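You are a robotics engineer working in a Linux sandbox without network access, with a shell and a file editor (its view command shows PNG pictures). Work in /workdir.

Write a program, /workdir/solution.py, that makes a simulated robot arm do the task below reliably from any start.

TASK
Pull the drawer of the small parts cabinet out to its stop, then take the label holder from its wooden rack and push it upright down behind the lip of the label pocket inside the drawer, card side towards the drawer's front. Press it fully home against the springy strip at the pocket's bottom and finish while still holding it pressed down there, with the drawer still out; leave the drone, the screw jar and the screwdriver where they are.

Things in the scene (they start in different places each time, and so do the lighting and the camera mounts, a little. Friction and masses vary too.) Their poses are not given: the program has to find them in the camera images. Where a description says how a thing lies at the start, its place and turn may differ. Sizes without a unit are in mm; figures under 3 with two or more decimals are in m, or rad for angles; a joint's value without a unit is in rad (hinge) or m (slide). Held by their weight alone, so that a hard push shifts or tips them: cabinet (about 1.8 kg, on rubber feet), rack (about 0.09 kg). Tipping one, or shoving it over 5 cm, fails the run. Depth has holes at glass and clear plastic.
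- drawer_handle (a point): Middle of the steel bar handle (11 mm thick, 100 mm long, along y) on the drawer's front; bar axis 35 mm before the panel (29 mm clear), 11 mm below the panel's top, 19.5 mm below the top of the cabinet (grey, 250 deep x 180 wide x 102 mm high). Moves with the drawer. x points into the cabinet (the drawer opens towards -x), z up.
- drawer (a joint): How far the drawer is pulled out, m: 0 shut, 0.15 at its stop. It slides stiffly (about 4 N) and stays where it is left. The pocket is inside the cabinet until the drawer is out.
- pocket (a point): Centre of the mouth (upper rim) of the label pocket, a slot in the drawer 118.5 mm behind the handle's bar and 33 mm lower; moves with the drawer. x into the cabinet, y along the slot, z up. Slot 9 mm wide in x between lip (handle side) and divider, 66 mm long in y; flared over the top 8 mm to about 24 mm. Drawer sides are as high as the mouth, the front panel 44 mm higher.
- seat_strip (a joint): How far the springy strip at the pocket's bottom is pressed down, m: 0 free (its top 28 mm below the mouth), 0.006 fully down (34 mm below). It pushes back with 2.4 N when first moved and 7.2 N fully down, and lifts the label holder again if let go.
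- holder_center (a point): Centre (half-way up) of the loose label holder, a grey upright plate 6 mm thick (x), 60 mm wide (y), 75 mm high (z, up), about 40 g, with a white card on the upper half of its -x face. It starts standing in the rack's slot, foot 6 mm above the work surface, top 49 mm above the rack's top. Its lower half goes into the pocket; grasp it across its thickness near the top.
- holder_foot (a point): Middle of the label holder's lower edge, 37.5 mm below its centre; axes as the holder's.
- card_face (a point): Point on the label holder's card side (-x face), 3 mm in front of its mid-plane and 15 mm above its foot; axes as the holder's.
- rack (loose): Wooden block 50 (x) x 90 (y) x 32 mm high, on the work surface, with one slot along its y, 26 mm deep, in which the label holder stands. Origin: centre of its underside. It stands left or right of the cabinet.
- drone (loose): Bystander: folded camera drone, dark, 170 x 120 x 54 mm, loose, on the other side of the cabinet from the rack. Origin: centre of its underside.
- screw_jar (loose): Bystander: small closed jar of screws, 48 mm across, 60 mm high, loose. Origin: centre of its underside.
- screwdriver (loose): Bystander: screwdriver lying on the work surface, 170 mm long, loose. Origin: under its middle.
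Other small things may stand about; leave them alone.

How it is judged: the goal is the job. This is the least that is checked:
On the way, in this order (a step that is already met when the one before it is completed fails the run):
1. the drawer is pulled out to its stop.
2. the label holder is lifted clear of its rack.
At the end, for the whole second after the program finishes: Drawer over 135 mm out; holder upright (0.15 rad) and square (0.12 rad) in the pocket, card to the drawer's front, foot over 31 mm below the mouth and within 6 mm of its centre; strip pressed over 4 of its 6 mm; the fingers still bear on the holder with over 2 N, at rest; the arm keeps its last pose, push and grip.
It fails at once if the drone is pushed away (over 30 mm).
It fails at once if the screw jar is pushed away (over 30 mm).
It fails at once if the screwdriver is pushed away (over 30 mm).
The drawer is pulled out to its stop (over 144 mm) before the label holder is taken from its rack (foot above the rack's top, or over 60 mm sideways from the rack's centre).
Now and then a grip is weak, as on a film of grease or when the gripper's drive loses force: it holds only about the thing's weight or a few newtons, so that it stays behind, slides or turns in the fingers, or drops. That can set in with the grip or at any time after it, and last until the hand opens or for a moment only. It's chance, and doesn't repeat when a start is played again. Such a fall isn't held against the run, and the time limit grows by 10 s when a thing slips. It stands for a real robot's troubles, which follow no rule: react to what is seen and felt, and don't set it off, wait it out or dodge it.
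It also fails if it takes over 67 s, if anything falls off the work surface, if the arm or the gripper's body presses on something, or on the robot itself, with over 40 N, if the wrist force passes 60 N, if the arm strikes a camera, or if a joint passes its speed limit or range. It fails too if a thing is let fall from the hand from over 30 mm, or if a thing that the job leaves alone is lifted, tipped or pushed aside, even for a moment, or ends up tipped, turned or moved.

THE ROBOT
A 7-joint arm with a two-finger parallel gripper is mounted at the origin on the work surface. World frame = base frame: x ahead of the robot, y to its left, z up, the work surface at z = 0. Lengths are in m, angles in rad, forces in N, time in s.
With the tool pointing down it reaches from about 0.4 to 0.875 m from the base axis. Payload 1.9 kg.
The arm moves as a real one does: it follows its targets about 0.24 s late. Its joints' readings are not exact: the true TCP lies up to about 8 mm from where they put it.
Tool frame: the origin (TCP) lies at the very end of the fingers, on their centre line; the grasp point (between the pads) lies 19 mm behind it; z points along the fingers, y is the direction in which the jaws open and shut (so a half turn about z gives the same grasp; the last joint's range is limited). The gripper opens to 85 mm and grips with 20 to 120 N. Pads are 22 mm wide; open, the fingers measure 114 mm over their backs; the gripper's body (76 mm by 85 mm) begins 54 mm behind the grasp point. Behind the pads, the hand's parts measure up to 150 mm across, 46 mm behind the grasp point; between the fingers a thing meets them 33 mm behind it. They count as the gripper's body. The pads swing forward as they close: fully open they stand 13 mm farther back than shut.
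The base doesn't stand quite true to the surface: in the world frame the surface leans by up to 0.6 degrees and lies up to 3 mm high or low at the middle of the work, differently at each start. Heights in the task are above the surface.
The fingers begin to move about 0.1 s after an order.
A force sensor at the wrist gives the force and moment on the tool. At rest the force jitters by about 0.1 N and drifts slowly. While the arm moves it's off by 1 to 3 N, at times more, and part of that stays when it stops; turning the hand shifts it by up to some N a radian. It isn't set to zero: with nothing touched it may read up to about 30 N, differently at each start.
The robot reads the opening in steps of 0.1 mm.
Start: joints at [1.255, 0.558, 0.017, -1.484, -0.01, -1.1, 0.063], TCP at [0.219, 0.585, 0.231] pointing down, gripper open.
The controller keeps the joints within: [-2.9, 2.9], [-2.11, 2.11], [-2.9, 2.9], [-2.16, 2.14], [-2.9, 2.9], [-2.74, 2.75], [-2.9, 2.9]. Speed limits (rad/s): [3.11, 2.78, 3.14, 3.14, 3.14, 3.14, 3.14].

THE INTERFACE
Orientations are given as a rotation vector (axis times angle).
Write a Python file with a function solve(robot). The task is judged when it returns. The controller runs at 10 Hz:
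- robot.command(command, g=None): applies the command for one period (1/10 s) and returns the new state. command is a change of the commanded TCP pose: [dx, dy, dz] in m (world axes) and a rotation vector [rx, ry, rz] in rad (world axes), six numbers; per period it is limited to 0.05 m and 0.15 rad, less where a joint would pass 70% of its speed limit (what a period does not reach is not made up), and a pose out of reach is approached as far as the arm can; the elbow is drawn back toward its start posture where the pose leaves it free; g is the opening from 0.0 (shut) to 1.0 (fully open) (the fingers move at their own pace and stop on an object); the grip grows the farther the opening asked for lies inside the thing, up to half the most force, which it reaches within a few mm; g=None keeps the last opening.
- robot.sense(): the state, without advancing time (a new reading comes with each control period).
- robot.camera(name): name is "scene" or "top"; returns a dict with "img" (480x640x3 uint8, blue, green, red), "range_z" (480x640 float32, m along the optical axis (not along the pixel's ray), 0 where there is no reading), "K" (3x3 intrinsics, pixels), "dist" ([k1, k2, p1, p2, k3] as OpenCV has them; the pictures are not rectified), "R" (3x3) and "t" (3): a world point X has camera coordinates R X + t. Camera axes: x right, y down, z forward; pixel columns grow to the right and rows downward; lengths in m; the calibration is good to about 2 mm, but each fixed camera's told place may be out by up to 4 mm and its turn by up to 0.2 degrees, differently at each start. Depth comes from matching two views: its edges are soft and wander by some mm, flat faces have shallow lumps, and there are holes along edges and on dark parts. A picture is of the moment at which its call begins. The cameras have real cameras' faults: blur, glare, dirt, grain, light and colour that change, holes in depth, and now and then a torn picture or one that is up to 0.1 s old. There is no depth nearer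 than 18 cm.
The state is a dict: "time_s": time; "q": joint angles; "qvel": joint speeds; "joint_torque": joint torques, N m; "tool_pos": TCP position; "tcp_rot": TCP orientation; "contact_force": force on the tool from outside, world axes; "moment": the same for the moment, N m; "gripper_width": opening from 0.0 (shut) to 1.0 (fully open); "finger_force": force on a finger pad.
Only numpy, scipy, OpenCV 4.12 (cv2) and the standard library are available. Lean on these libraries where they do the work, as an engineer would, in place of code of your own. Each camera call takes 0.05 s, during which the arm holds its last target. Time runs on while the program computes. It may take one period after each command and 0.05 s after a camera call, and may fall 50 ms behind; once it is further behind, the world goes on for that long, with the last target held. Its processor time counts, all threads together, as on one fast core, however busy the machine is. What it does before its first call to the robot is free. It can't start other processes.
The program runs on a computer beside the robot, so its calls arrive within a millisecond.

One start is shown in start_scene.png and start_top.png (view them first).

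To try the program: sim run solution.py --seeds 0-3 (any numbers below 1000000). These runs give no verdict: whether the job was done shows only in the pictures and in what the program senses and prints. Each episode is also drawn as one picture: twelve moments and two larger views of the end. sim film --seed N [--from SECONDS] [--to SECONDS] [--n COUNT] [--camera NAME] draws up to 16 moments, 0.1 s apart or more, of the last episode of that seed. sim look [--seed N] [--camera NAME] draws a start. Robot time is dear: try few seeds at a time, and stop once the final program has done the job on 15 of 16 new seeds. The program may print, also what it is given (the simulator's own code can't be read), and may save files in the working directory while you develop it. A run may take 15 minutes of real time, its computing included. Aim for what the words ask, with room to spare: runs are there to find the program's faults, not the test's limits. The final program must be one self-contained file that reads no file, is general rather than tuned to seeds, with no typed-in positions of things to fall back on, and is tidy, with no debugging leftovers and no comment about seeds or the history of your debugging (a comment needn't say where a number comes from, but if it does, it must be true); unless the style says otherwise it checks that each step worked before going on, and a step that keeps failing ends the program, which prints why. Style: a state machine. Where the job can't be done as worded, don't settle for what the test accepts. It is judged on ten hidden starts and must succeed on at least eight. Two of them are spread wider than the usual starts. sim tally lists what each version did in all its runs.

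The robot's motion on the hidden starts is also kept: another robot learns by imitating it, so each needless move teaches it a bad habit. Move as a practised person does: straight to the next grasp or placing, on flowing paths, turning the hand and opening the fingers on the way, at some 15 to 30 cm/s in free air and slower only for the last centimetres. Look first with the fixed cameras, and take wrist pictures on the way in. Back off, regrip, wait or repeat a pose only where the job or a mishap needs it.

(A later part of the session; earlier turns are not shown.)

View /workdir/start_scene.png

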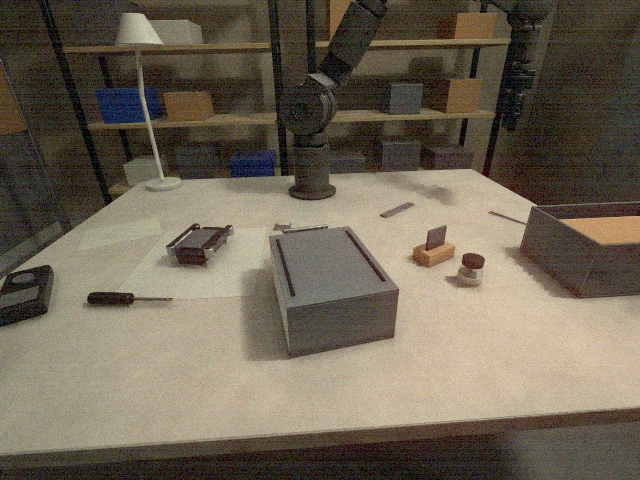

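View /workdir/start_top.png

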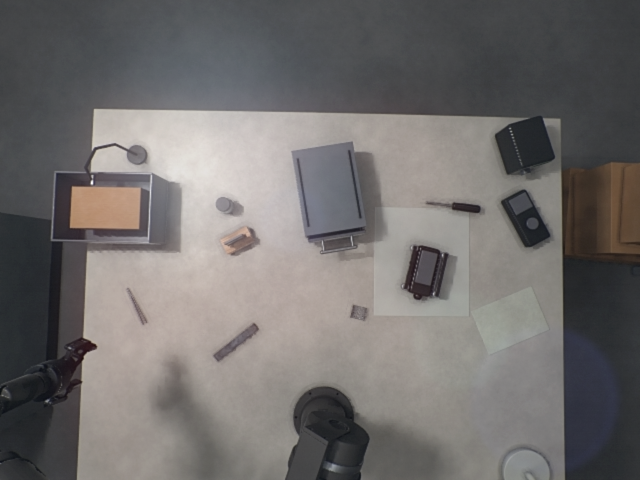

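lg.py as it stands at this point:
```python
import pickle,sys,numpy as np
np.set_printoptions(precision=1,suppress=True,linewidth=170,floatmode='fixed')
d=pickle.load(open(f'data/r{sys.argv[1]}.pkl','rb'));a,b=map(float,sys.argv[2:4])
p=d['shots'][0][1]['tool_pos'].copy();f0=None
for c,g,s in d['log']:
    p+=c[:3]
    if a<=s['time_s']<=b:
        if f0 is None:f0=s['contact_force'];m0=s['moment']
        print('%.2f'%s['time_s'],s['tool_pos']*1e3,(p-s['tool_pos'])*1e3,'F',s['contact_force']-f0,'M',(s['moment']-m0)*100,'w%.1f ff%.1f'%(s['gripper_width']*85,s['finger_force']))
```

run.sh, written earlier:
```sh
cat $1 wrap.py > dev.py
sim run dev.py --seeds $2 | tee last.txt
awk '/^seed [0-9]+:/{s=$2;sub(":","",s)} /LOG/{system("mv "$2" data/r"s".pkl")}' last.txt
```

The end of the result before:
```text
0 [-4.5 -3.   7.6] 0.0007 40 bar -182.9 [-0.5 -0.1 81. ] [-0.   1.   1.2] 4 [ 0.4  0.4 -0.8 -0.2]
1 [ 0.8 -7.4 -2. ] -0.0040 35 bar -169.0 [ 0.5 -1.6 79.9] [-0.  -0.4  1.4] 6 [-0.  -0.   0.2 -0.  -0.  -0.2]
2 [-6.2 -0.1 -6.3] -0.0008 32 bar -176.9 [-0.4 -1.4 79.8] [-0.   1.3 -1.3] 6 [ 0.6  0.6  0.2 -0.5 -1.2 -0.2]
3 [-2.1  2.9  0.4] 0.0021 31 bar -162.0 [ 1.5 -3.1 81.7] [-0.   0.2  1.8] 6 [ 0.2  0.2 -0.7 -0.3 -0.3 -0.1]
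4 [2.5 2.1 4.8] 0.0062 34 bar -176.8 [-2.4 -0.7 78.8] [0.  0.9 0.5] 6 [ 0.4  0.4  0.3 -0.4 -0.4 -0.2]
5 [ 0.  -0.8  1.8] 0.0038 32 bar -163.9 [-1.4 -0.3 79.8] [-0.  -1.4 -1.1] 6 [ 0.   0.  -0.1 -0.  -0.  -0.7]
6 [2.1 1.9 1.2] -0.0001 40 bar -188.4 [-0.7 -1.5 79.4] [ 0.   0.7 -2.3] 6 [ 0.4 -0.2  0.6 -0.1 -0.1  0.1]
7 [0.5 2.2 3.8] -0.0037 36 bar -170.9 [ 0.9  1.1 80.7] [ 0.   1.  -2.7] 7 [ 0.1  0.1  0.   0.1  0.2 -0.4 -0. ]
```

```bash
cd /workdir; bash run.sh v1sol.py 2-3; python3 lg.py 2 0 30 | tail -n +28
```

```text
seed 2: ran (21.92 s, 0.07 s of it while the program computed)
  peaks (forces smoothed over 0.04 s; joint_speed as a share of its limit): {'wrist_N': 57.26, 'joint_speed': 0.23}
  printed:
    cab [ 0.7199 -0.0762 -0.0029] -0.14664244692072906 32 bar -0.17730262565436192 holder [ 0.4806 -0.2428  0.0742] [-0.0001 -0.0013  0.0788] -0.023386034383778842 6
    offs [[1.8, 8.1, 0.7], [1.4, 8.0, 0.3], [0.0, 8.1, -2.0]]
    grip 0.008987704918032786 46.95215284824371 [-4.0296  0.7299 13.8143]
    stop [-0.3259  0.0001  0.0846] [ 7.0621 -1.3052  3.211 ] 0.0
    offs [[2.9, 7.7, 2.6], [2.6, 7.5, -0.0], [2.2, 7.1, 3.4]]
    bar now -0.3277291021452108
    grip 0.005225409836065574 63.7572705745697 [-4.5998  7.3033 40.4766]
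    held [0.0005 0.0003 0.0019] [0.0085 0.0039 0.0003] 9
    held [-0.0002  0.0003  0.0017] [ 0.0086 -0.0015 -0.0081] 9
    held [0.0005 0.0004 0.0019] [-0.0062  0.0055 -0.0034] 7
    cab moved [-0.019  -0.0006 -0.0003] 0.0026210272325915274
    end 0.036658872112686265 [-4.5222 -0.6999 15.441 ]
    LOG data/r_20115_7400.pkl
seed 3: ran (22.33 s, 0.08 s of it while the program computed)
  peaks (forces smoothed over 0.04 s; joint_speed as a share of its limit): {'wrist_N': 57.84, 'joint_speed': 0.26}
  printed:
    cab [ 0.6736  0.0107 -0.0024] 0.0316568618109418 31 bar -0.16203037539260423 holder [0.3762 0.3365 0.0764] [ 0.0011 -0.0024  0.0816] 0.026866668160518747 6
    offs [[0.4, 6.0, 0.6], [1.2, 7.0, 1.7], [1.8, 5.8, 3.1]]
    grip 0.008987704918032786 47.82479166984558 [-3.1555 -0.1249 13.0641]
    stop [-0.3238 -0.0001  0.0825] [7.0718 0.1704 4.3795] 0.12535373429308494
    offs [[-8.7, 7.9, 1.9], [-8.8, 7.2, 3.7], [-9.4, 7.9, 1.3]]
    bar now -0.32470412769978474
    grip 0.005016393442622951 65.0117540359497 [-6.2249 -0.3601 34.2507]
    held [ 0.0009  0.0068 -0.0003] [ 0.0323 -0.0002  0.0073] 6
    held [ 0.0008  0.0068 -0.0005] [-0.0316 -0.0021  0.0076] 8
    held [0.0012 0.007  0.0066] [-0.0364 -0.0015 -0.011 ] 9
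    cab moved [-0.0149 -0.0001  0.0002] 0.004954307606207992
    end 0.034158157443080664 [-3.8624 -0.2145 15.6052]
    LOG data/r_20116_7401.pkl
seed 2 drawn, picture: /workdir/pics/film_12_2.png
seed 3 drawn, picture: /workdir/pics/film_12_3.png
2 run
3.17 [503.4  13.9 158.4] [ 27.4 -38.9 -15.2] F [ 0.5 -0.8  0.2] M [-7.6  2.2  0.7] w28.0 ff0.0
3.27 [512.6  -4.8 153.1] [ 24.3 -32.1 -15.3] F [ 0.2 -0.1 -1.1] M [-8.2  1.0  0.3] w28.0 ff0.0
3.38 [520.5 -20.7 147.7] [ 20.9 -24.9 -15.5] F [-0.3 -0.6  1.0] M [-7.2  1.7 -0.4] w28.0 ff0.0
3.48 [527.3 -33.4 142.4] [ 16.5 -17.2 -15.7] F [-0.9 -0.3 -0.2] M [-8.9  3.0  1.5] w28.0 ff0.0
3.58 [534.7 -41.5 136.6] [  9.8 -10.2 -14.2] F [0.8 0.1 0.5] M [-7.1  0.8  0.3] w28.0 ff0.0
3.67 [539.3 -46.3 130.4] [  5.1  -5.4 -10.0] F [-0.1 -1.1  0.2] M [-7.5  0.8  0.8] w28.0 ff0.0
3.77 [541.6 -48.7 125.6] [ 2.9 -3.0 -7.2] F [-0.4  0.5  0.1] M [-5.6  2.1  0.6] w28.0 ff0.0
3.92 [543.4 -49.8 121.6] [ 1.0 -1.9 -5.2] F [0.1 0.3 0.4] M [-5.2  2.5  0.5] w28.0 ff0.0
4.08 [544.8 -50.6 119.5] [-0.3 -1.1 -5.1] F [ 0.6 -0.1 -0.1] M [-6.3  2.6  0.1] w28.0 ff0.0
4.22 [545.8 -51.0 117.6] [-1.7 -2.8 -6.9] F [-0.0  0.3  0.2] M [-4.6  3.4  0.7] w28.0 ff0.0
4.33 [546.9 -51.7 116.1] [ -3.2  -4.3 -12.2] F [0.5 0.1 0.1] M [-4.4  2.5 -0.6] w28.0 ff0.0
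4.42 [548.6 -53.3 113.3] [ -5.2  -4.2 -16.6] F [-0.5  0.2  0.2] M [-4.8  2.8  0.1] w28.0 ff0.0
4.53 [548.4 -55.1 107.8] [ -5.2  -3.2 -18.3] F [-0.8  0.2  0.9] M [-5.3  1.8  0.5] w28.0 ff0.0
4.62 [546.1 -56.7 100.3] [ -2.9  -2.2 -18.0] F [-0.2 -0.6  0.4] M [-6.1  2.8 -0.1] w28.0 ff0.0
4.72 [544.8 -57.8  92.9] [ -1.8  -1.3 -17.6] F [ 0.5 -0.0  0.3] M [-5.3  3.2  0.7] w28.0 ff0.0
4.83 [544.2 -58.5  85.7] [ -1.1  -0.6 -15.2] F [ 0.2  0.7 -0.3] M [-5.2  2.6 -0.3] w28.0 ff0.0
4.92 [543.7 -59.0  79.1] [ -0.6  -0.2 -10.5] F [-0.5 -0.2 -0.4] M [-5.4  2.1  0.4] w28.0 ff0.0
5.03 [543.3 -59.2  74.3] [-0.3 -0.0 -5.7] F [ 0.0  0.1 -0.7] M [-5.7  3.2  0.8] w28.0 ff0.0
5.12 [543.2 -59.2  71.6] [-0.2  0.0 -3.0] F [ 0.1 -0.3 -0.3] M [-5.6  2.5  1.4] w28.0 ff0.0
5.22 [543.3 -59.2  70.6] [-0.3  0.0 -2.0] F [-0.0 -0.0 -0.1] M [-5.0  1.9  0.7] w14.7 ff0.0
5.33 [543.2 -59.2  70.4] [-0.2  0.0 -1.8] F [-2.7  1.0 11.2] M [16.8 53.5  1.3] w9.0 ff46.8
5.42 [543.2 -59.2  70.4] [-0.2  0.0 -1.8] F [-4.0  0.8 13.2] M [12.0 74.2  0.8] w9.0 ff47.0
5.53 [543.3 -59.2  70.4] [-3.6  0.5 -1.8] F [-4.3  0.4 14.3] M [ 6.1 77.1  1.6] w9.0 ff47.1
5.62 [543.2 -59.2  70.1] [-11.9   1.8  -1.5] F [-0.7  2.4 32.0] M [47.6 16.1  0.5] w9.0 ff48.9
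5.72 [541.5 -59.1  69.0] [-23.3   3.6  -0.4] F [ 6.4  8.7 27.8] M [ 167.3 -109.6   -0.6] w9.0 ff48.4
5.83 [534.5 -59.0  68.1] [-30.1   5.6   0.6] F [ 5.6  9.4 26.7] M [ 172.1 -105.3    6.1] w9.0 ff48.3
5.92 [524.0 -57.6  67.7] [-33.4   6.1   1.0] F [ 3.8 -0.5 23.1] M [ 10.1 -84.7   1.0] w9.0 ff48.0
6.03 [511.5 -55.6  67.5] [-34.7   6.2   1.2] F [ 3.9 -2.4 18.4] M [-50.9 -76.3   0.3] w9.0 ff47.5
6.12 [498.1 -53.6  67.3] [-35.1   6.2   1.4] F [ 4.1 -2.5 14.6] M [-47.0 -78.5   0.4] w9.0 ff47.1
6.22 [484.4 -51.5  67.2] [-35.2   6.2   1.6] F [ 4.0 -2.9 11.6] M [-56.8 -78.5   0.8] w9.0 ff46.9
6.33 [470.7 -49.4  67.1] [-33.2   5.8   1.6] F [ 3.9 -2.9  9.4] M [-64.9 -77.2   0.7] w9.0 ff46.7
6.42 [457.3 -47.4  67.2] [-28.8   5.1   1.6] F [ 4.0 -4.0  7.6] M [-71.1 -73.4   0.1] w9.0 ff46.5
6.53 [445.4 -45.6  67.3] [-22.8   4.2   1.5] F [ 4.4 -4.5  6.2] M [-75.2 -68.4  -0.5] w9.0 ff46.5
6.62 [435.8 -44.0  67.4] [-16.1   3.1   1.5] F [ 3.2 -3.8  5.9] M [-64.4 -67.6  -1.2] w9.0 ff46.4
6.72 [428.8 -43.0  67.3] [-10.1   2.2   1.5] F [ 4.0 -2.1  5.2] M [-57.5 -66.4  -0.1] w9.0 ff46.4
6.83 [424.3 -42.3  67.3] [-6.6  1.7  1.5] F [ 4.0 -2.7  5.7] M [-56.8 -67.7   0.7] w9.0 ff46.4
6.92 [421.7 -41.9  67.2] [-5.0  1.4  1.6] F [ 3.7 -2.8  5.6] M [-56.4 -67.5  -1.3] w9.0 ff46.3
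7.03 [420.0 -41.7  67.1] [-4.2  1.3  1.7] F [ 3.7 -2.5  5.1] M [-55.4 -69.5  -0.7] w9.0 ff46.3
7.12 [418.6 -41.5  67.1] [-3.9  1.3  1.7] F [ 4.0 -2.9  5.0] M [-55.7 -70.1  -1.2] w9.0 ff46.3
7.22 [417.0 -41.2  67.4] [-3.2  1.1  1.4] F [ 3.5 -2.4  4.6] M [-48.7 -68.2   3.2] w9.0 ff46.3
7.33 [415.7 -40.9  68.4] [-2.9  1.0  0.5] F [ 3.3 -2.6  4.4] M [-53.3 -66.3   3.1] w9.0 ff46.3
7.42 [414.6 -40.3  69.1] [-2.8  0.5 -0.3] F [ 3.6 -2.9  4.1] M [-54.2 -64.9   1.0] w9.0 ff46.3
7.53 [413.5 -39.8  69.5] [-2.7  0.1 -0.6] F [ 4.0 -2.6  4.2] M [-54.1 -64.1  -0.5] w9.0 ff46.3
7.62 [412.4 -39.5  69.7] [-2.7 -0.0 -0.9] F [ 3.7 -2.8  3.9] M [-54.7 -63.4  -2.1] w9.0 ff46.3
7.72 [411.5 -39.3  69.9] [-2.7 -0.1 -1.1] F [ 3.8 -3.1  3.2] M [-57.6 -61.1  -2.5] w9.0 ff46.3
7.83 [410.5 -39.1  70.2] [-2.7 -0.1 -1.4] F [ 3.5 -3.0  3.6] M [-57.3 -61.8  -1.2] w9.0 ff46.2
7.92 [410.4 -39.0  70.5] [-3.6 -0.1 -1.7] F [ 6.3 -2.1  2.5] M [ -41.0 -108.9   -4.4] w9.0 ff46.2
8.03 [409.9 -38.6  70.8] [-4.1 -0.3 -2.0] F [ 6.2 -1.3 -1.0] M [ -27.3 -101.2   -5.0] w9.0 ff45.9
8.12 [408.6 -38.2  70.9] [-3.7 -0.6 -2.1] F [ 4.8 -0.6 -4.4] M [-22.0 -77.2  -5.4] w9.0 ff45.6
8.22 [407.3 -37.9  71.1] [-3.4 -0.7 -2.3] F [ 3.1 -0.5 -8.7] M [-17.2 -48.9  -3.9] w9.0 ff45.4
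8.32 [406.3 -38.0  71.1] [-3.4 -0.4 -2.3] F [ 3.6 -0.3 -8.6] M [-16.8 -54.9  -2.8] w9.0 ff45.4
8.43 [405.5 -38.3  70.8] [-3.6 -0.1 -1.9] F [ 7.8 -0.7  2.5] M [ -13.9 -127.2   -1.6] w9.0 ff46.5
8.53 [404.6 -38.4  70.7] [-3.8  0.2 -1.8] F [ 7.3 -1.0  2.1] M [ -21.2 -116.9   -2.1] w9.0 ff46.5
8.62 [404.0 -38.3  70.8] [-4.1  0.2 -1.9] F [ 7.2 -1.3  2.1] M [ -23.7 -121.7   -3.6] w9.0 ff46.5
8.72 [403.4 -38.2  70.8] [-4.5  0.3 -2.0] F [ 7.2 -1.1  0.6] M [ -23.1 -112.0   -3.0] w9.0 ff46.4
8.82 [402.7 -38.0  70.9] [-4.8  0.3 -2.0] F [ 6.8 -1.3  0.7] M [ -21.8 -110.5   -3.0] w9.0 ff46.3
8.93 [402.0 -37.9  70.9] [-5.1  0.3 -2.0] F [ 6.7 -0.9  0.1] M [ -21.9 -107.5   -1.4] w9.0 ff46.3
9.03 [401.4 -37.8  70.9] [-5.4  0.4 -2.1] F [ 6.2 -1.1 -0.3] M [ -21.9 -104.3   -2.0] w9.0 ff46.2
9.12 [400.7 -37.7  70.9] [-5.7  0.4 -2.1] F [ 6.4 -1.0 -0.6] M [ -20.5 -101.7   -2.6] w9.0 ff46.2
9.22 [400.0 -37.6  71.0] [-6.0  0.5 -2.1] F [ 8.3 -1.1 -1.1] M [ -21.6 -128.5   -2.9] w9.0 ff46.2
9.32 [398.5 -37.6  70.9] [-5.6  0.6 -2.0] F [ 7.3 -0.9  2.1] M [ -19.9 -117.6   -0.8] w9.0 ff46.5
9.43 [397.8 -37.6  70.9] [-5.8  0.7 -2.0] F [ 7.0 -0.8  2.2] M [ -21.1 -116.4   -1.3] w9.0 ff46.4
9.53 [397.0 -37.5  70.9] [-6.0  0.8 -2.1] F [ 6.9 -1.2  2.0] M [ -19.7 -118.4   -0.8] w9.0 ff46.5
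9.62 [396.2 -37.4  70.9] [-6.1  0.8 -2.0] F [ 7.1 -1.2  2.6] M [ -24.6 -124.8   -0.1] w9.0 ff46.5
9.72 [395.1 -37.2  70.9] [ 1.6 -0.2 -0.0] F [ 7.7 -1.1  2.2] M [ -19.6 -126.1    0.9] w9.0 ff46.5
9.82 [393.0 -37.3  70.8] [ 3.7 -0.2  0.1] F [ 7.3 -0.9  2.0] M [ -14.2 -123.1    0.9] w9.0 ff46.5
9.93 [389.2 -36.9  70.4] [ 7.4 -0.6  0.5] F [-0.5 -0.4 -0.1] M [-3.9  3.2  0.1] w22.3 ff0.0
10.03 [390.4 -37.0  70.5] [ 6.4 -0.7  4.5] F [-0.2  0.7  0.3] M [-6.0  2.2  1.2] w28.0 ff0.0
10.12 [393.1 -36.9  71.8] [ 4.6 -3.1 12.9] F [ 0.5 -0.2 -0.3] M [-5.0  1.4 -0.1] w28.0 ff0.0
10.22 [393.7 -37.0  74.4] [  7.2 -11.4  23.5] F [-0.2 -0.2 -0.6] M [-4.3  3.0 -0.4] w28.0 ff0.0
10.32 [395.9 -40.2  82.5] [ 11.3 -24.3  28.6] F [ 0.4 -0.8 -1.2] M [-6.9  5.7 -0.1] w28.0 ff0.0
10.43 [400.9 -45.8  94.5] [ 15.4 -41.8  27.5] F [-0.5  0.6 -0.2] M [ 1.3  4.1 -0.7] w28.0 ff0.0
10.53 [407.6 -58.0 106.5] [ 18.5 -54.6  22.7] F [ 0.1  1.3 -0.2] M [-1.7  4.1 -0.2] w28.0 ff0.0
10.62 [416.0 -76.6 117.0] [ 20.1 -61.7  16.7] F [ 0.1  0.7 -0.7] M [-3.8  4.1  0.5] w28.0 ff0.0
10.72 [425.9 -99.1 126.5] [ 20.4 -65.0   8.9] F [-0.1  1.6  0.2] M [-2.8  1.4  0.1] w28.0 ff0.0
10.82 [ 435.4 -125.9  134.2] [ 20.2 -61.9   0.8] F [-0.3 -0.7  0.7] M [-6.4  2.5 -0.7] w28.0 ff0.0
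10.93 [ 444.3 -152.2  137.7] [ 19.2 -56.1  -5.2] F [ 0.1 -0.4  1.3] M [-8.2  2.8  0.6] w28.0 ff0.0
11.03 [ 453.2 -175.5  138.1] [ 16.9 -49.6  -9.8] F [-0.3  0.0  0.7] M [-6.0  1.1  0.3] w28.0 ff0.0
11.12 [ 461.1 -196.7  136.6] [ 14.1 -41.5 -14.0] F [-0.4  0.3  0.6] M [-8.7  0.3  0.3] w28.0 ff0.0
11.22 [ 467.7 -214.8  133.3] [ 10.9 -32.0 -17.7] F [ 0.4 -0.6  0.7] M [-8.7 -0.8  0.6] w28.0 ff0.0
11.32 [ 472.9 -229.2  128.3] [  7.2 -21.5 -19.7] F [-0.6 -0.5 -0.4] M [-9.5  0.1 -0.2] w28.0 ff0.0
11.43 [ 476.2 -239.1  121.7] [  4.1 -12.3 -17.8] F [0.9 0.3 0.5] M [-10.1  -2.3   1.5] w28.0 ff0.0
11.53 [ 477.4 -244.0  114.2] [  3.0  -7.4 -12.3] F [ 0.1 -0.0 -1.0] M [-7.1  0.2  0.5] w28.0 ff0.0
11.62 [ 478.7 -247.4  108.5] [ 1.6 -3.9 -8.6] F [ 0.7  0.2 -0.7] M [-6.6 -0.0  0.6] w28.0 ff0.0
11.78 [ 480.7 -250.1  104.2] [-0.3 -1.2 -6.4] F [0.4 0.2 0.2] M [-6.6  0.1 -0.7] w28.0 ff0.0
11.93 [ 482.7 -251.5  102.2] [-2.4  0.2 -6.3] F [0.1 0.1 0.3] M [-6.6 -0.6 -0.4] w28.0 ff0.0
12.18 [ 483.7 -252.2   99.0] [-4.0  1.1 -7.1] F [ 0.3  0.4 -0.4] M [-5.9  0.4  0.5] w28.0 ff0.0
12.28 [ 482.1 -251.7   96.8] [ -3.5   1.1 -13.1] F [ 0.4 -0.4  0.3] M [-5.5  0.8 -0.5] w28.0 ff0.0
12.38 [ 481.1 -251.3   92.7] [ -3.3   1.0 -17.8] F [0.1 0.3 0.2] M [-5.4  1.1  0.0] w28.0 ff0.0
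12.47 [ 479.9 -250.7   86.1] [ -2.6   0.6 -20.0] F [ 0.1 -0.5  0.2] M [-6.5  1.0 -0.2] w28.0 ff0.0
12.57 [ 478.8 -250.3   78.0] [ -1.8   0.3 -20.7] F [ 0.5  0.2 -0.5] M [-6.0  1.8  0.1] w28.0 ff0.0
12.68 [ 478.0 -250.0   69.4] [ -1.1   0.1 -19.4] F [-0.1 -0.0  0.5] M [-7.3  0.1  0.2] w28.0 ff0.0
12.78 [ 477.4 -249.8   61.1] [ -0.5  -0.1 -15.6] F [0.7 0.9 0.0] M [-6.3 -0.7  0.5] w28.0 ff0.0
12.88 [ 477.0 -249.7   54.1] [ -0.2  -0.2 -10.4] F [-0.1  1.1  0.2] M [-6.2 -0.8  0.7] w28.0 ff0.0
12.97 [ 476.8 -249.6   49.2] [ 0.0 -0.3 -5.5] F [ 0.2  0.1 -0.4] M [-8.0  0.5  0.8] w28.0 ff0.0
13.07 [ 476.9 -249.6   46.6] [ 0.0 -0.3 -3.0] F [ 0.4 -0.0 -0.1] M [-6.1  0.3  0.9] w28.0 ff0.0
13.18 [ 477.0 -249.6   45.6] [-0.2 -0.3 -1.9] F [ 0.1 -0.1  0.1] M [-6.6 -0.6 -0.3] w14.7 ff0.0
13.28 [ 477.0 -249.7   45.1] [-0.2 -0.2 -1.5] F [-1.0  3.0 21.6] M [59.2 41.9 -4.1] w5.2 ff60.8
13.38 [ 477.2 -249.8   45.0] [-0.4 -0.1 -1.4] F [-4.4  7.4 40.1] M [164.2 140.0  -6.9] w5.2 ff63.8
13.53 [ 477.5 -250.1   45.0] [-0.7  0.3  3.1] F [-5.7  8.8 54.8] M [202.2 178.9  -5.9] w5.2 ff66.2
13.62 [ 477.4 -250.1   45.1] [-0.5  0.2 12.9] F [ 0.1  1.7 19.4] M [44.6 14.5 -1.4] w5.2 ff60.7
13.72 [ 477.1 -249.9   46.7] [-0.2  0.3 27.1] F [ 0.2 -0.2 -1.8] M [-7.8 -6.2  0.7] w5.1 ff58.4
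13.82 [ 474.6 -248.6   54.5] [ 2.7  0.3 40.7] F [ 0.3 -0.9 -1.6] M [-7.9 -3.4  0.5] w5.1 ff58.4
13.93 [ 471.8 -247.1   68.9] [ 6.9  4.0 52.3] F [ 0.0  0.7 -0.4] M [-8.5 -0.8  0.5] w5.1 ff58.4
14.03 [ 471.5 -245.8   88.3] [10.8 15.9 56.4] F [-0.6 -0.8 -0.8] M [-10.1   1.9   0.1] w5.1 ff58.4
14.12 [ 474.4 -240.1  110.3] [13.7 31.5 50.3] F [ 0.8 -0.4 -0.3] M [-11.2   0.4   1.1] w5.1 ff58.4
14.22 [ 478.8 -228.1  131.4] [16.0 44.4 38.4] F [-0.9 -0.8 -0.5] M [-10.5   2.1   0.4] w5.1 ff58.4
14.32 [ 484.2 -210.6  148.5] [17.6 52.9 26.2] F [ 1.0  0.1 -0.9] M [-8.4  0.6  2.0] w5.1 ff58.4
14.43 [ 490.7 -189.7  160.7] [18.3 58.2 15.1] F [ 0.5 -1.0  0.1] M [-5.8  2.7 -0.4] w5.1 ff58.4
14.53 [ 498.7 -167.4  168.9] [16.7 59.7  4.3] F [-1.5 -0.6 -1.0] M [-5.7  1.6 -1.2] w5.1 ff58.4
14.62 [ 506.8 -145.0  173.5] [14.0 57.1 -6.3] F [-0.3  0.7  0.4] M [-4.8  0.3 -0.4] w5.1 ff58.4
14.72 [ 513.1 -123.0  173.8] [ 11.7  50.0 -15.7] F [-0.0  0.6  0.5] M [-4.1 -0.7  0.9] w5.1 ff58.4
14.82 [ 519.0 -102.6  171.1] [  8.3  38.9 -24.0] F [-0.1  0.6 -0.1] M [-1.7  1.2 -0.5] w5.1 ff58.4
14.93 [523.9 -86.7 165.5] [  4.7  27.3 -28.8] F [-1.3  0.8  0.3] M [-1.8  2.5 -0.2] w5.1 ff58.4
15.03 [526.8 -75.0 155.3] [  2.1  17.0 -26.4] F [-0.6 -0.4  0.0] M [-1.8  2.2 -0.2] w5.1 ff58.4
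15.12 [527.8 -67.2 143.6] [  1.2   9.4 -19.5] F [0.0 0.8 0.3] M [-1.6  2.3 -0.1] w5.1 ff58.4
15.22 [528.2 -62.8 134.4] [  0.8   5.1 -12.2] F [ 0.5  0.6 -0.6] M [-3.0  1.9  0.3] w5.1 ff58.4
15.32 [528.5 -60.7 128.5] [ 0.5  3.0 -8.4] F [-0.3  0.6  0.0] M [-4.8  1.2  0.5] w5.1 ff58.4
15.47 [529.0 -59.1 124.0] [-0.0  1.3 -5.9] F [-0.4 -0.1  0.3] M [-5.1  1.3  0.1] w5.1 ff58.4
15.62 [529.3 -57.5 121.3] [-0.3 -0.3 -5.1] F [ 0.0  0.2 -0.2] M [-3.8  2.2  0.5] w5.1 ff58.4
15.78 [529.3 -56.3 118.8] [-3.0 -1.2 -5.5] F [ 0.2  0.3 -0.3] M [-6.0  1.4 -0.1] w5.1 ff58.4
15.88 [528.7 -55.8 117.0] [-5.9 -1.6 -7.5] F [0.1 0.4 0.0] M [-6.1  0.7  1.4] w5.1 ff58.4
15.97 [526.8 -55.4 114.5] [-7.5 -1.8 -8.8] F [ 0.6 -0.1 -0.2] M [-5.7  2.1 -0.1] w5.1 ff58.4
16.07 [523.9 -55.2 111.3] [-8.2 -1.7 -9.4] F [ 0.0  0.3 -0.4] M [-6.1  1.6  0.7] w5.1 ff58.4
16.18 [520.6 -55.6 107.7] [-8.3 -1.1 -9.6] F [-0.1  0.1 -0.5] M [-5.5  1.8  1.2] w5.1 ff58.4
16.27 [517.1 -56.0 104.0] [-7.2 -0.6 -8.5] F [ 0.2 -0.2 -0.4] M [-5.0  2.3  1.0] w5.1 ff58.4
16.38 [513.9 -56.3 100.5] [-4.0 -0.3 -7.0] F [ 0.2 -0.1 -0.4] M [-5.6  2.9 -0.6] w5.1 ff58.4
16.48 [511.8 -56.3  97.8] [-1.9 -0.3 -6.3] F [ 0.2 -0.2 -0.7] M [-5.8  3.3 -0.0] w5.1 ff58.4
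16.57 [510.9 -56.3  95.4] [-1.0 -0.2 -6.0] F [ 0.0 -0.1 -0.3] M [-4.8  1.6  0.2] w5.1 ff58.4
16.68 [510.5 -56.3  93.2] [-0.6 -0.2 -5.8] F [-0.2  0.0 -0.5] M [-4.9  2.1  1.3] w5.1 ff58.4
16.77 [510.2 -56.3  91.1] [-0.4 -0.2 -5.6] F [-0.4 -0.2 -0.5] M [-5.5  2.6  0.4] w5.1 ff58.4
16.88 [510.2 -56.3  89.1] [-0.3 -0.2 -5.6] F [-0.2 -0.3 -0.0] M [-5.9  1.3 -1.1] w5.1 ff58.4
16.98 [510.1 -56.2  87.1] [-0.2 -0.2 -5.6] F [ 0.3 -0.1 -0.5] M [-4.7  3.9  0.5] w5.1 ff58.4
17.07 [510.1 -56.2  85.1] [-0.2 -0.2 -5.6] F [ 0.4  0.3 -0.3] M [-4.7  2.1  0.1] w5.1 ff58.4
17.18 [510.1 -56.2  83.1] [-0.2 -0.2 -5.6] F [-0.5 -0.2 -0.5] M [-5.5  3.5  0.4] w5.1 ff58.4
17.27 [510.1 -56.2  81.1] [-0.2 -0.2 -5.6] F [ 0.2  0.2 -0.3] M [-5.7  2.9  1.4] w5.1 ff58.4
17.38 [510.1 -56.1  79.1] [-0.2 -0.2 -5.6] F [-0.1  0.7 -0.2] M [-5.3  2.3  0.3] w5.1 ff58.4
17.48 [510.1 -56.1  77.1] [-0.2 -0.2 -5.6] F [ 0.1 -0.3 -1.0] M [-6.1  4.3 -0.4] w5.1 ff58.4
17.57 [510.1 -56.1  75.1] [-0.2 -0.2 -5.6] F [ 0.4  0.2 -0.4] M [-5.9  2.4 -0.2] w5.1 ff58.4
17.68 [510.1 -56.1  73.1] [-0.2 -0.2 -5.6] F [-0.1  0.0 -0.5] M [-5.3  2.6  0.8] w5.1 ff58.4
17.77 [510.1 -56.1  71.1] [-0.2 -0.2 -5.6] F [-0.2 -0.1 -0.6] M [-5.6  2.3 -0.4] w5.1 ff58.4
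17.88 [510.1 -56.0  69.1] [-0.2 -0.2 -5.6] F [-0.0  0.3 -0.4] M [-5.6  3.0 -0.4] w5.1 ff58.4
17.98 [510.1 -56.0  67.1] [-0.2 -0.2 -4.2] F [-0.3  0.1 -0.1] M [-6.3  2.4  0.6] w5.1 ff58.4
18.07 [510.0 -56.0  65.4] [-0.1 -0.3 -3.1] F [ 0.1  0.2 -0.1] M [-6.3  2.3  1.2] w5.1 ff58.4
18.18 [510.0 -56.0  64.3] [-0.1 -0.3 -2.6] F [ 0.5 -0.0 -0.2] M [-5.5  2.5  0.2] w5.1 ff58.4
18.27 [510.1 -56.0  63.6] [-0.2 -0.3 -2.5] F [ 0.4  0.4 -0.0] M [-5.4  2.0  0.2] w5.1 ff58.4
18.38 [510.1 -55.9  62.9] [-0.2 -0.3 -2.5] F [ 0.2  0.3 -0.1] M [-6.0  2.1  0.6] w5.1 ff58.4
18.48 [510.1 -55.9  62.3] [-0.2 -0.4 -2.4] F [ 0.1  0.4 -0.3] M [-5.7  2.2  0.8] w5.1 ff58.4
18.57 [510.1 -55.9  61.7] [-0.2 -0.3 -2.5] F [-0.3  0.6  2.0] M [-3.2 11.8  1.4] w5.1 ff58.8
18.68 [510.1 -55.9  61.2] [-0.2 -0.4 -2.5] F [-0.3 -0.0  2.7] M [-5.6 13.9  0.6] w5.1 ff58.8
18.77 [510.1 -55.9  60.5] [-0.2 -0.4 -2.5] F [-0.3  0.5  3.1] M [-6.8 14.0  0.3] w5.1 ff58.9
18.88 [510.1 -55.9  59.9] [-0.2 -0.4 -2.4] F [-0.4  0.1  3.5] M [-9.1 13.4  0.6] w5.1 ff59.0
18.98 [510.1 -55.9  59.3] [-0.2 -0.3 -2.4] F [-0.4  0.2  3.9] M [-13.4  12.8   1.6] w5.1 ff59.1
19.07 [510.1 -55.8  58.7] [-0.2 -0.4 -2.4] F [-0.7 -0.4  4.3] M [-16.0  14.4   1.8] w5.1 ff59.1
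19.18 [510.1 -55.8  58.1] [-0.2 -0.4 -2.4] F [-0.7 -0.2  5.0] M [-19.2  14.2   0.8] w5.1 ff59.2
19.27 [510.1 -55.8  57.5] [-0.2 -0.4 -2.4] F [-0.5 -0.7  5.5] M [-21.2  15.5   0.7] w5.1 ff59.3
19.38 [510.1 -55.8  56.9] [-0.3 -0.4 -2.4] F [-0.5 -0.4  5.7] M [-21.2  16.5   0.2] w5.1 ff59.4
19.48 [510.1 -55.8  56.3] [-0.3 -0.4 -2.5] F [-0.5 -0.6  6.4] M [-22.0  18.6   0.1] w5.1 ff59.4
19.57 [510.2 -55.8  55.9] [-0.3 -0.3 -2.6] F [-1.4 -0.2 14.4] M [-10.7  34.6   1.2] w5.1 ff60.8
19.68 [510.2 -55.8  55.6] [-0.3 -0.3 -2.3] F [-2.6 -0.2 15.0] M [-5.0 60.6  2.0] w5.1 ff60.8
19.77 [510.2 -55.8  55.2] [-0.3 -0.3 -1.9] F [-3.0 -0.2 15.0] M [-4.8 75.4  2.1] w5.1 ff60.8
19.88 [510.2 -55.8  55.0] [-0.3 -0.4 -1.7] F [-3.5 -0.1 14.9] M [-7.8 83.6  2.8] w5.1 ff60.8
19.98 [510.2 -55.8  54.9] [-0.3 -0.3 -1.6] F [-3.7 -0.3 15.1] M [-9.2 89.6  4.9] w5.1 ff60.8
20.07 [510.2 -55.8  54.9] [-0.3 -0.3 -1.6] F [-3.8 -0.4 15.1] M [-11.1  93.6   3.2] w5.1 ff60.8
20.18 [510.2 -55.8  54.9] [-0.3 -0.4 -1.6] F [-4.1 -0.5 15.0] M [-14.7  96.7   4.3] w5.1 ff60.8
20.27 [510.2 -55.8  54.9] [-0.3 -0.4 -1.6] F [-4.1 -0.6 15.0] M [-17.6  97.8   4.7] w5.1 ff60.8
20.38 [510.2 -55.8  54.9] [-0.3 -0.4 -1.6] F [-4.2 -0.7 14.9] M [-19.1 102.1   3.5] w5.1 ff60.8
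20.48 [510.2 -55.8  54.8] [-0.3 -0.4 -1.6] F [-4.3 -0.9 15.2] M [-22.3 103.5   6.4] w5.1 ff60.8
20.57 [510.2 -55.8  54.8] [-0.3 -0.4 -1.5] F [-4.4 -0.9 15.0] M [-24.3 105.5   6.4] w5.1 ff60.8
```

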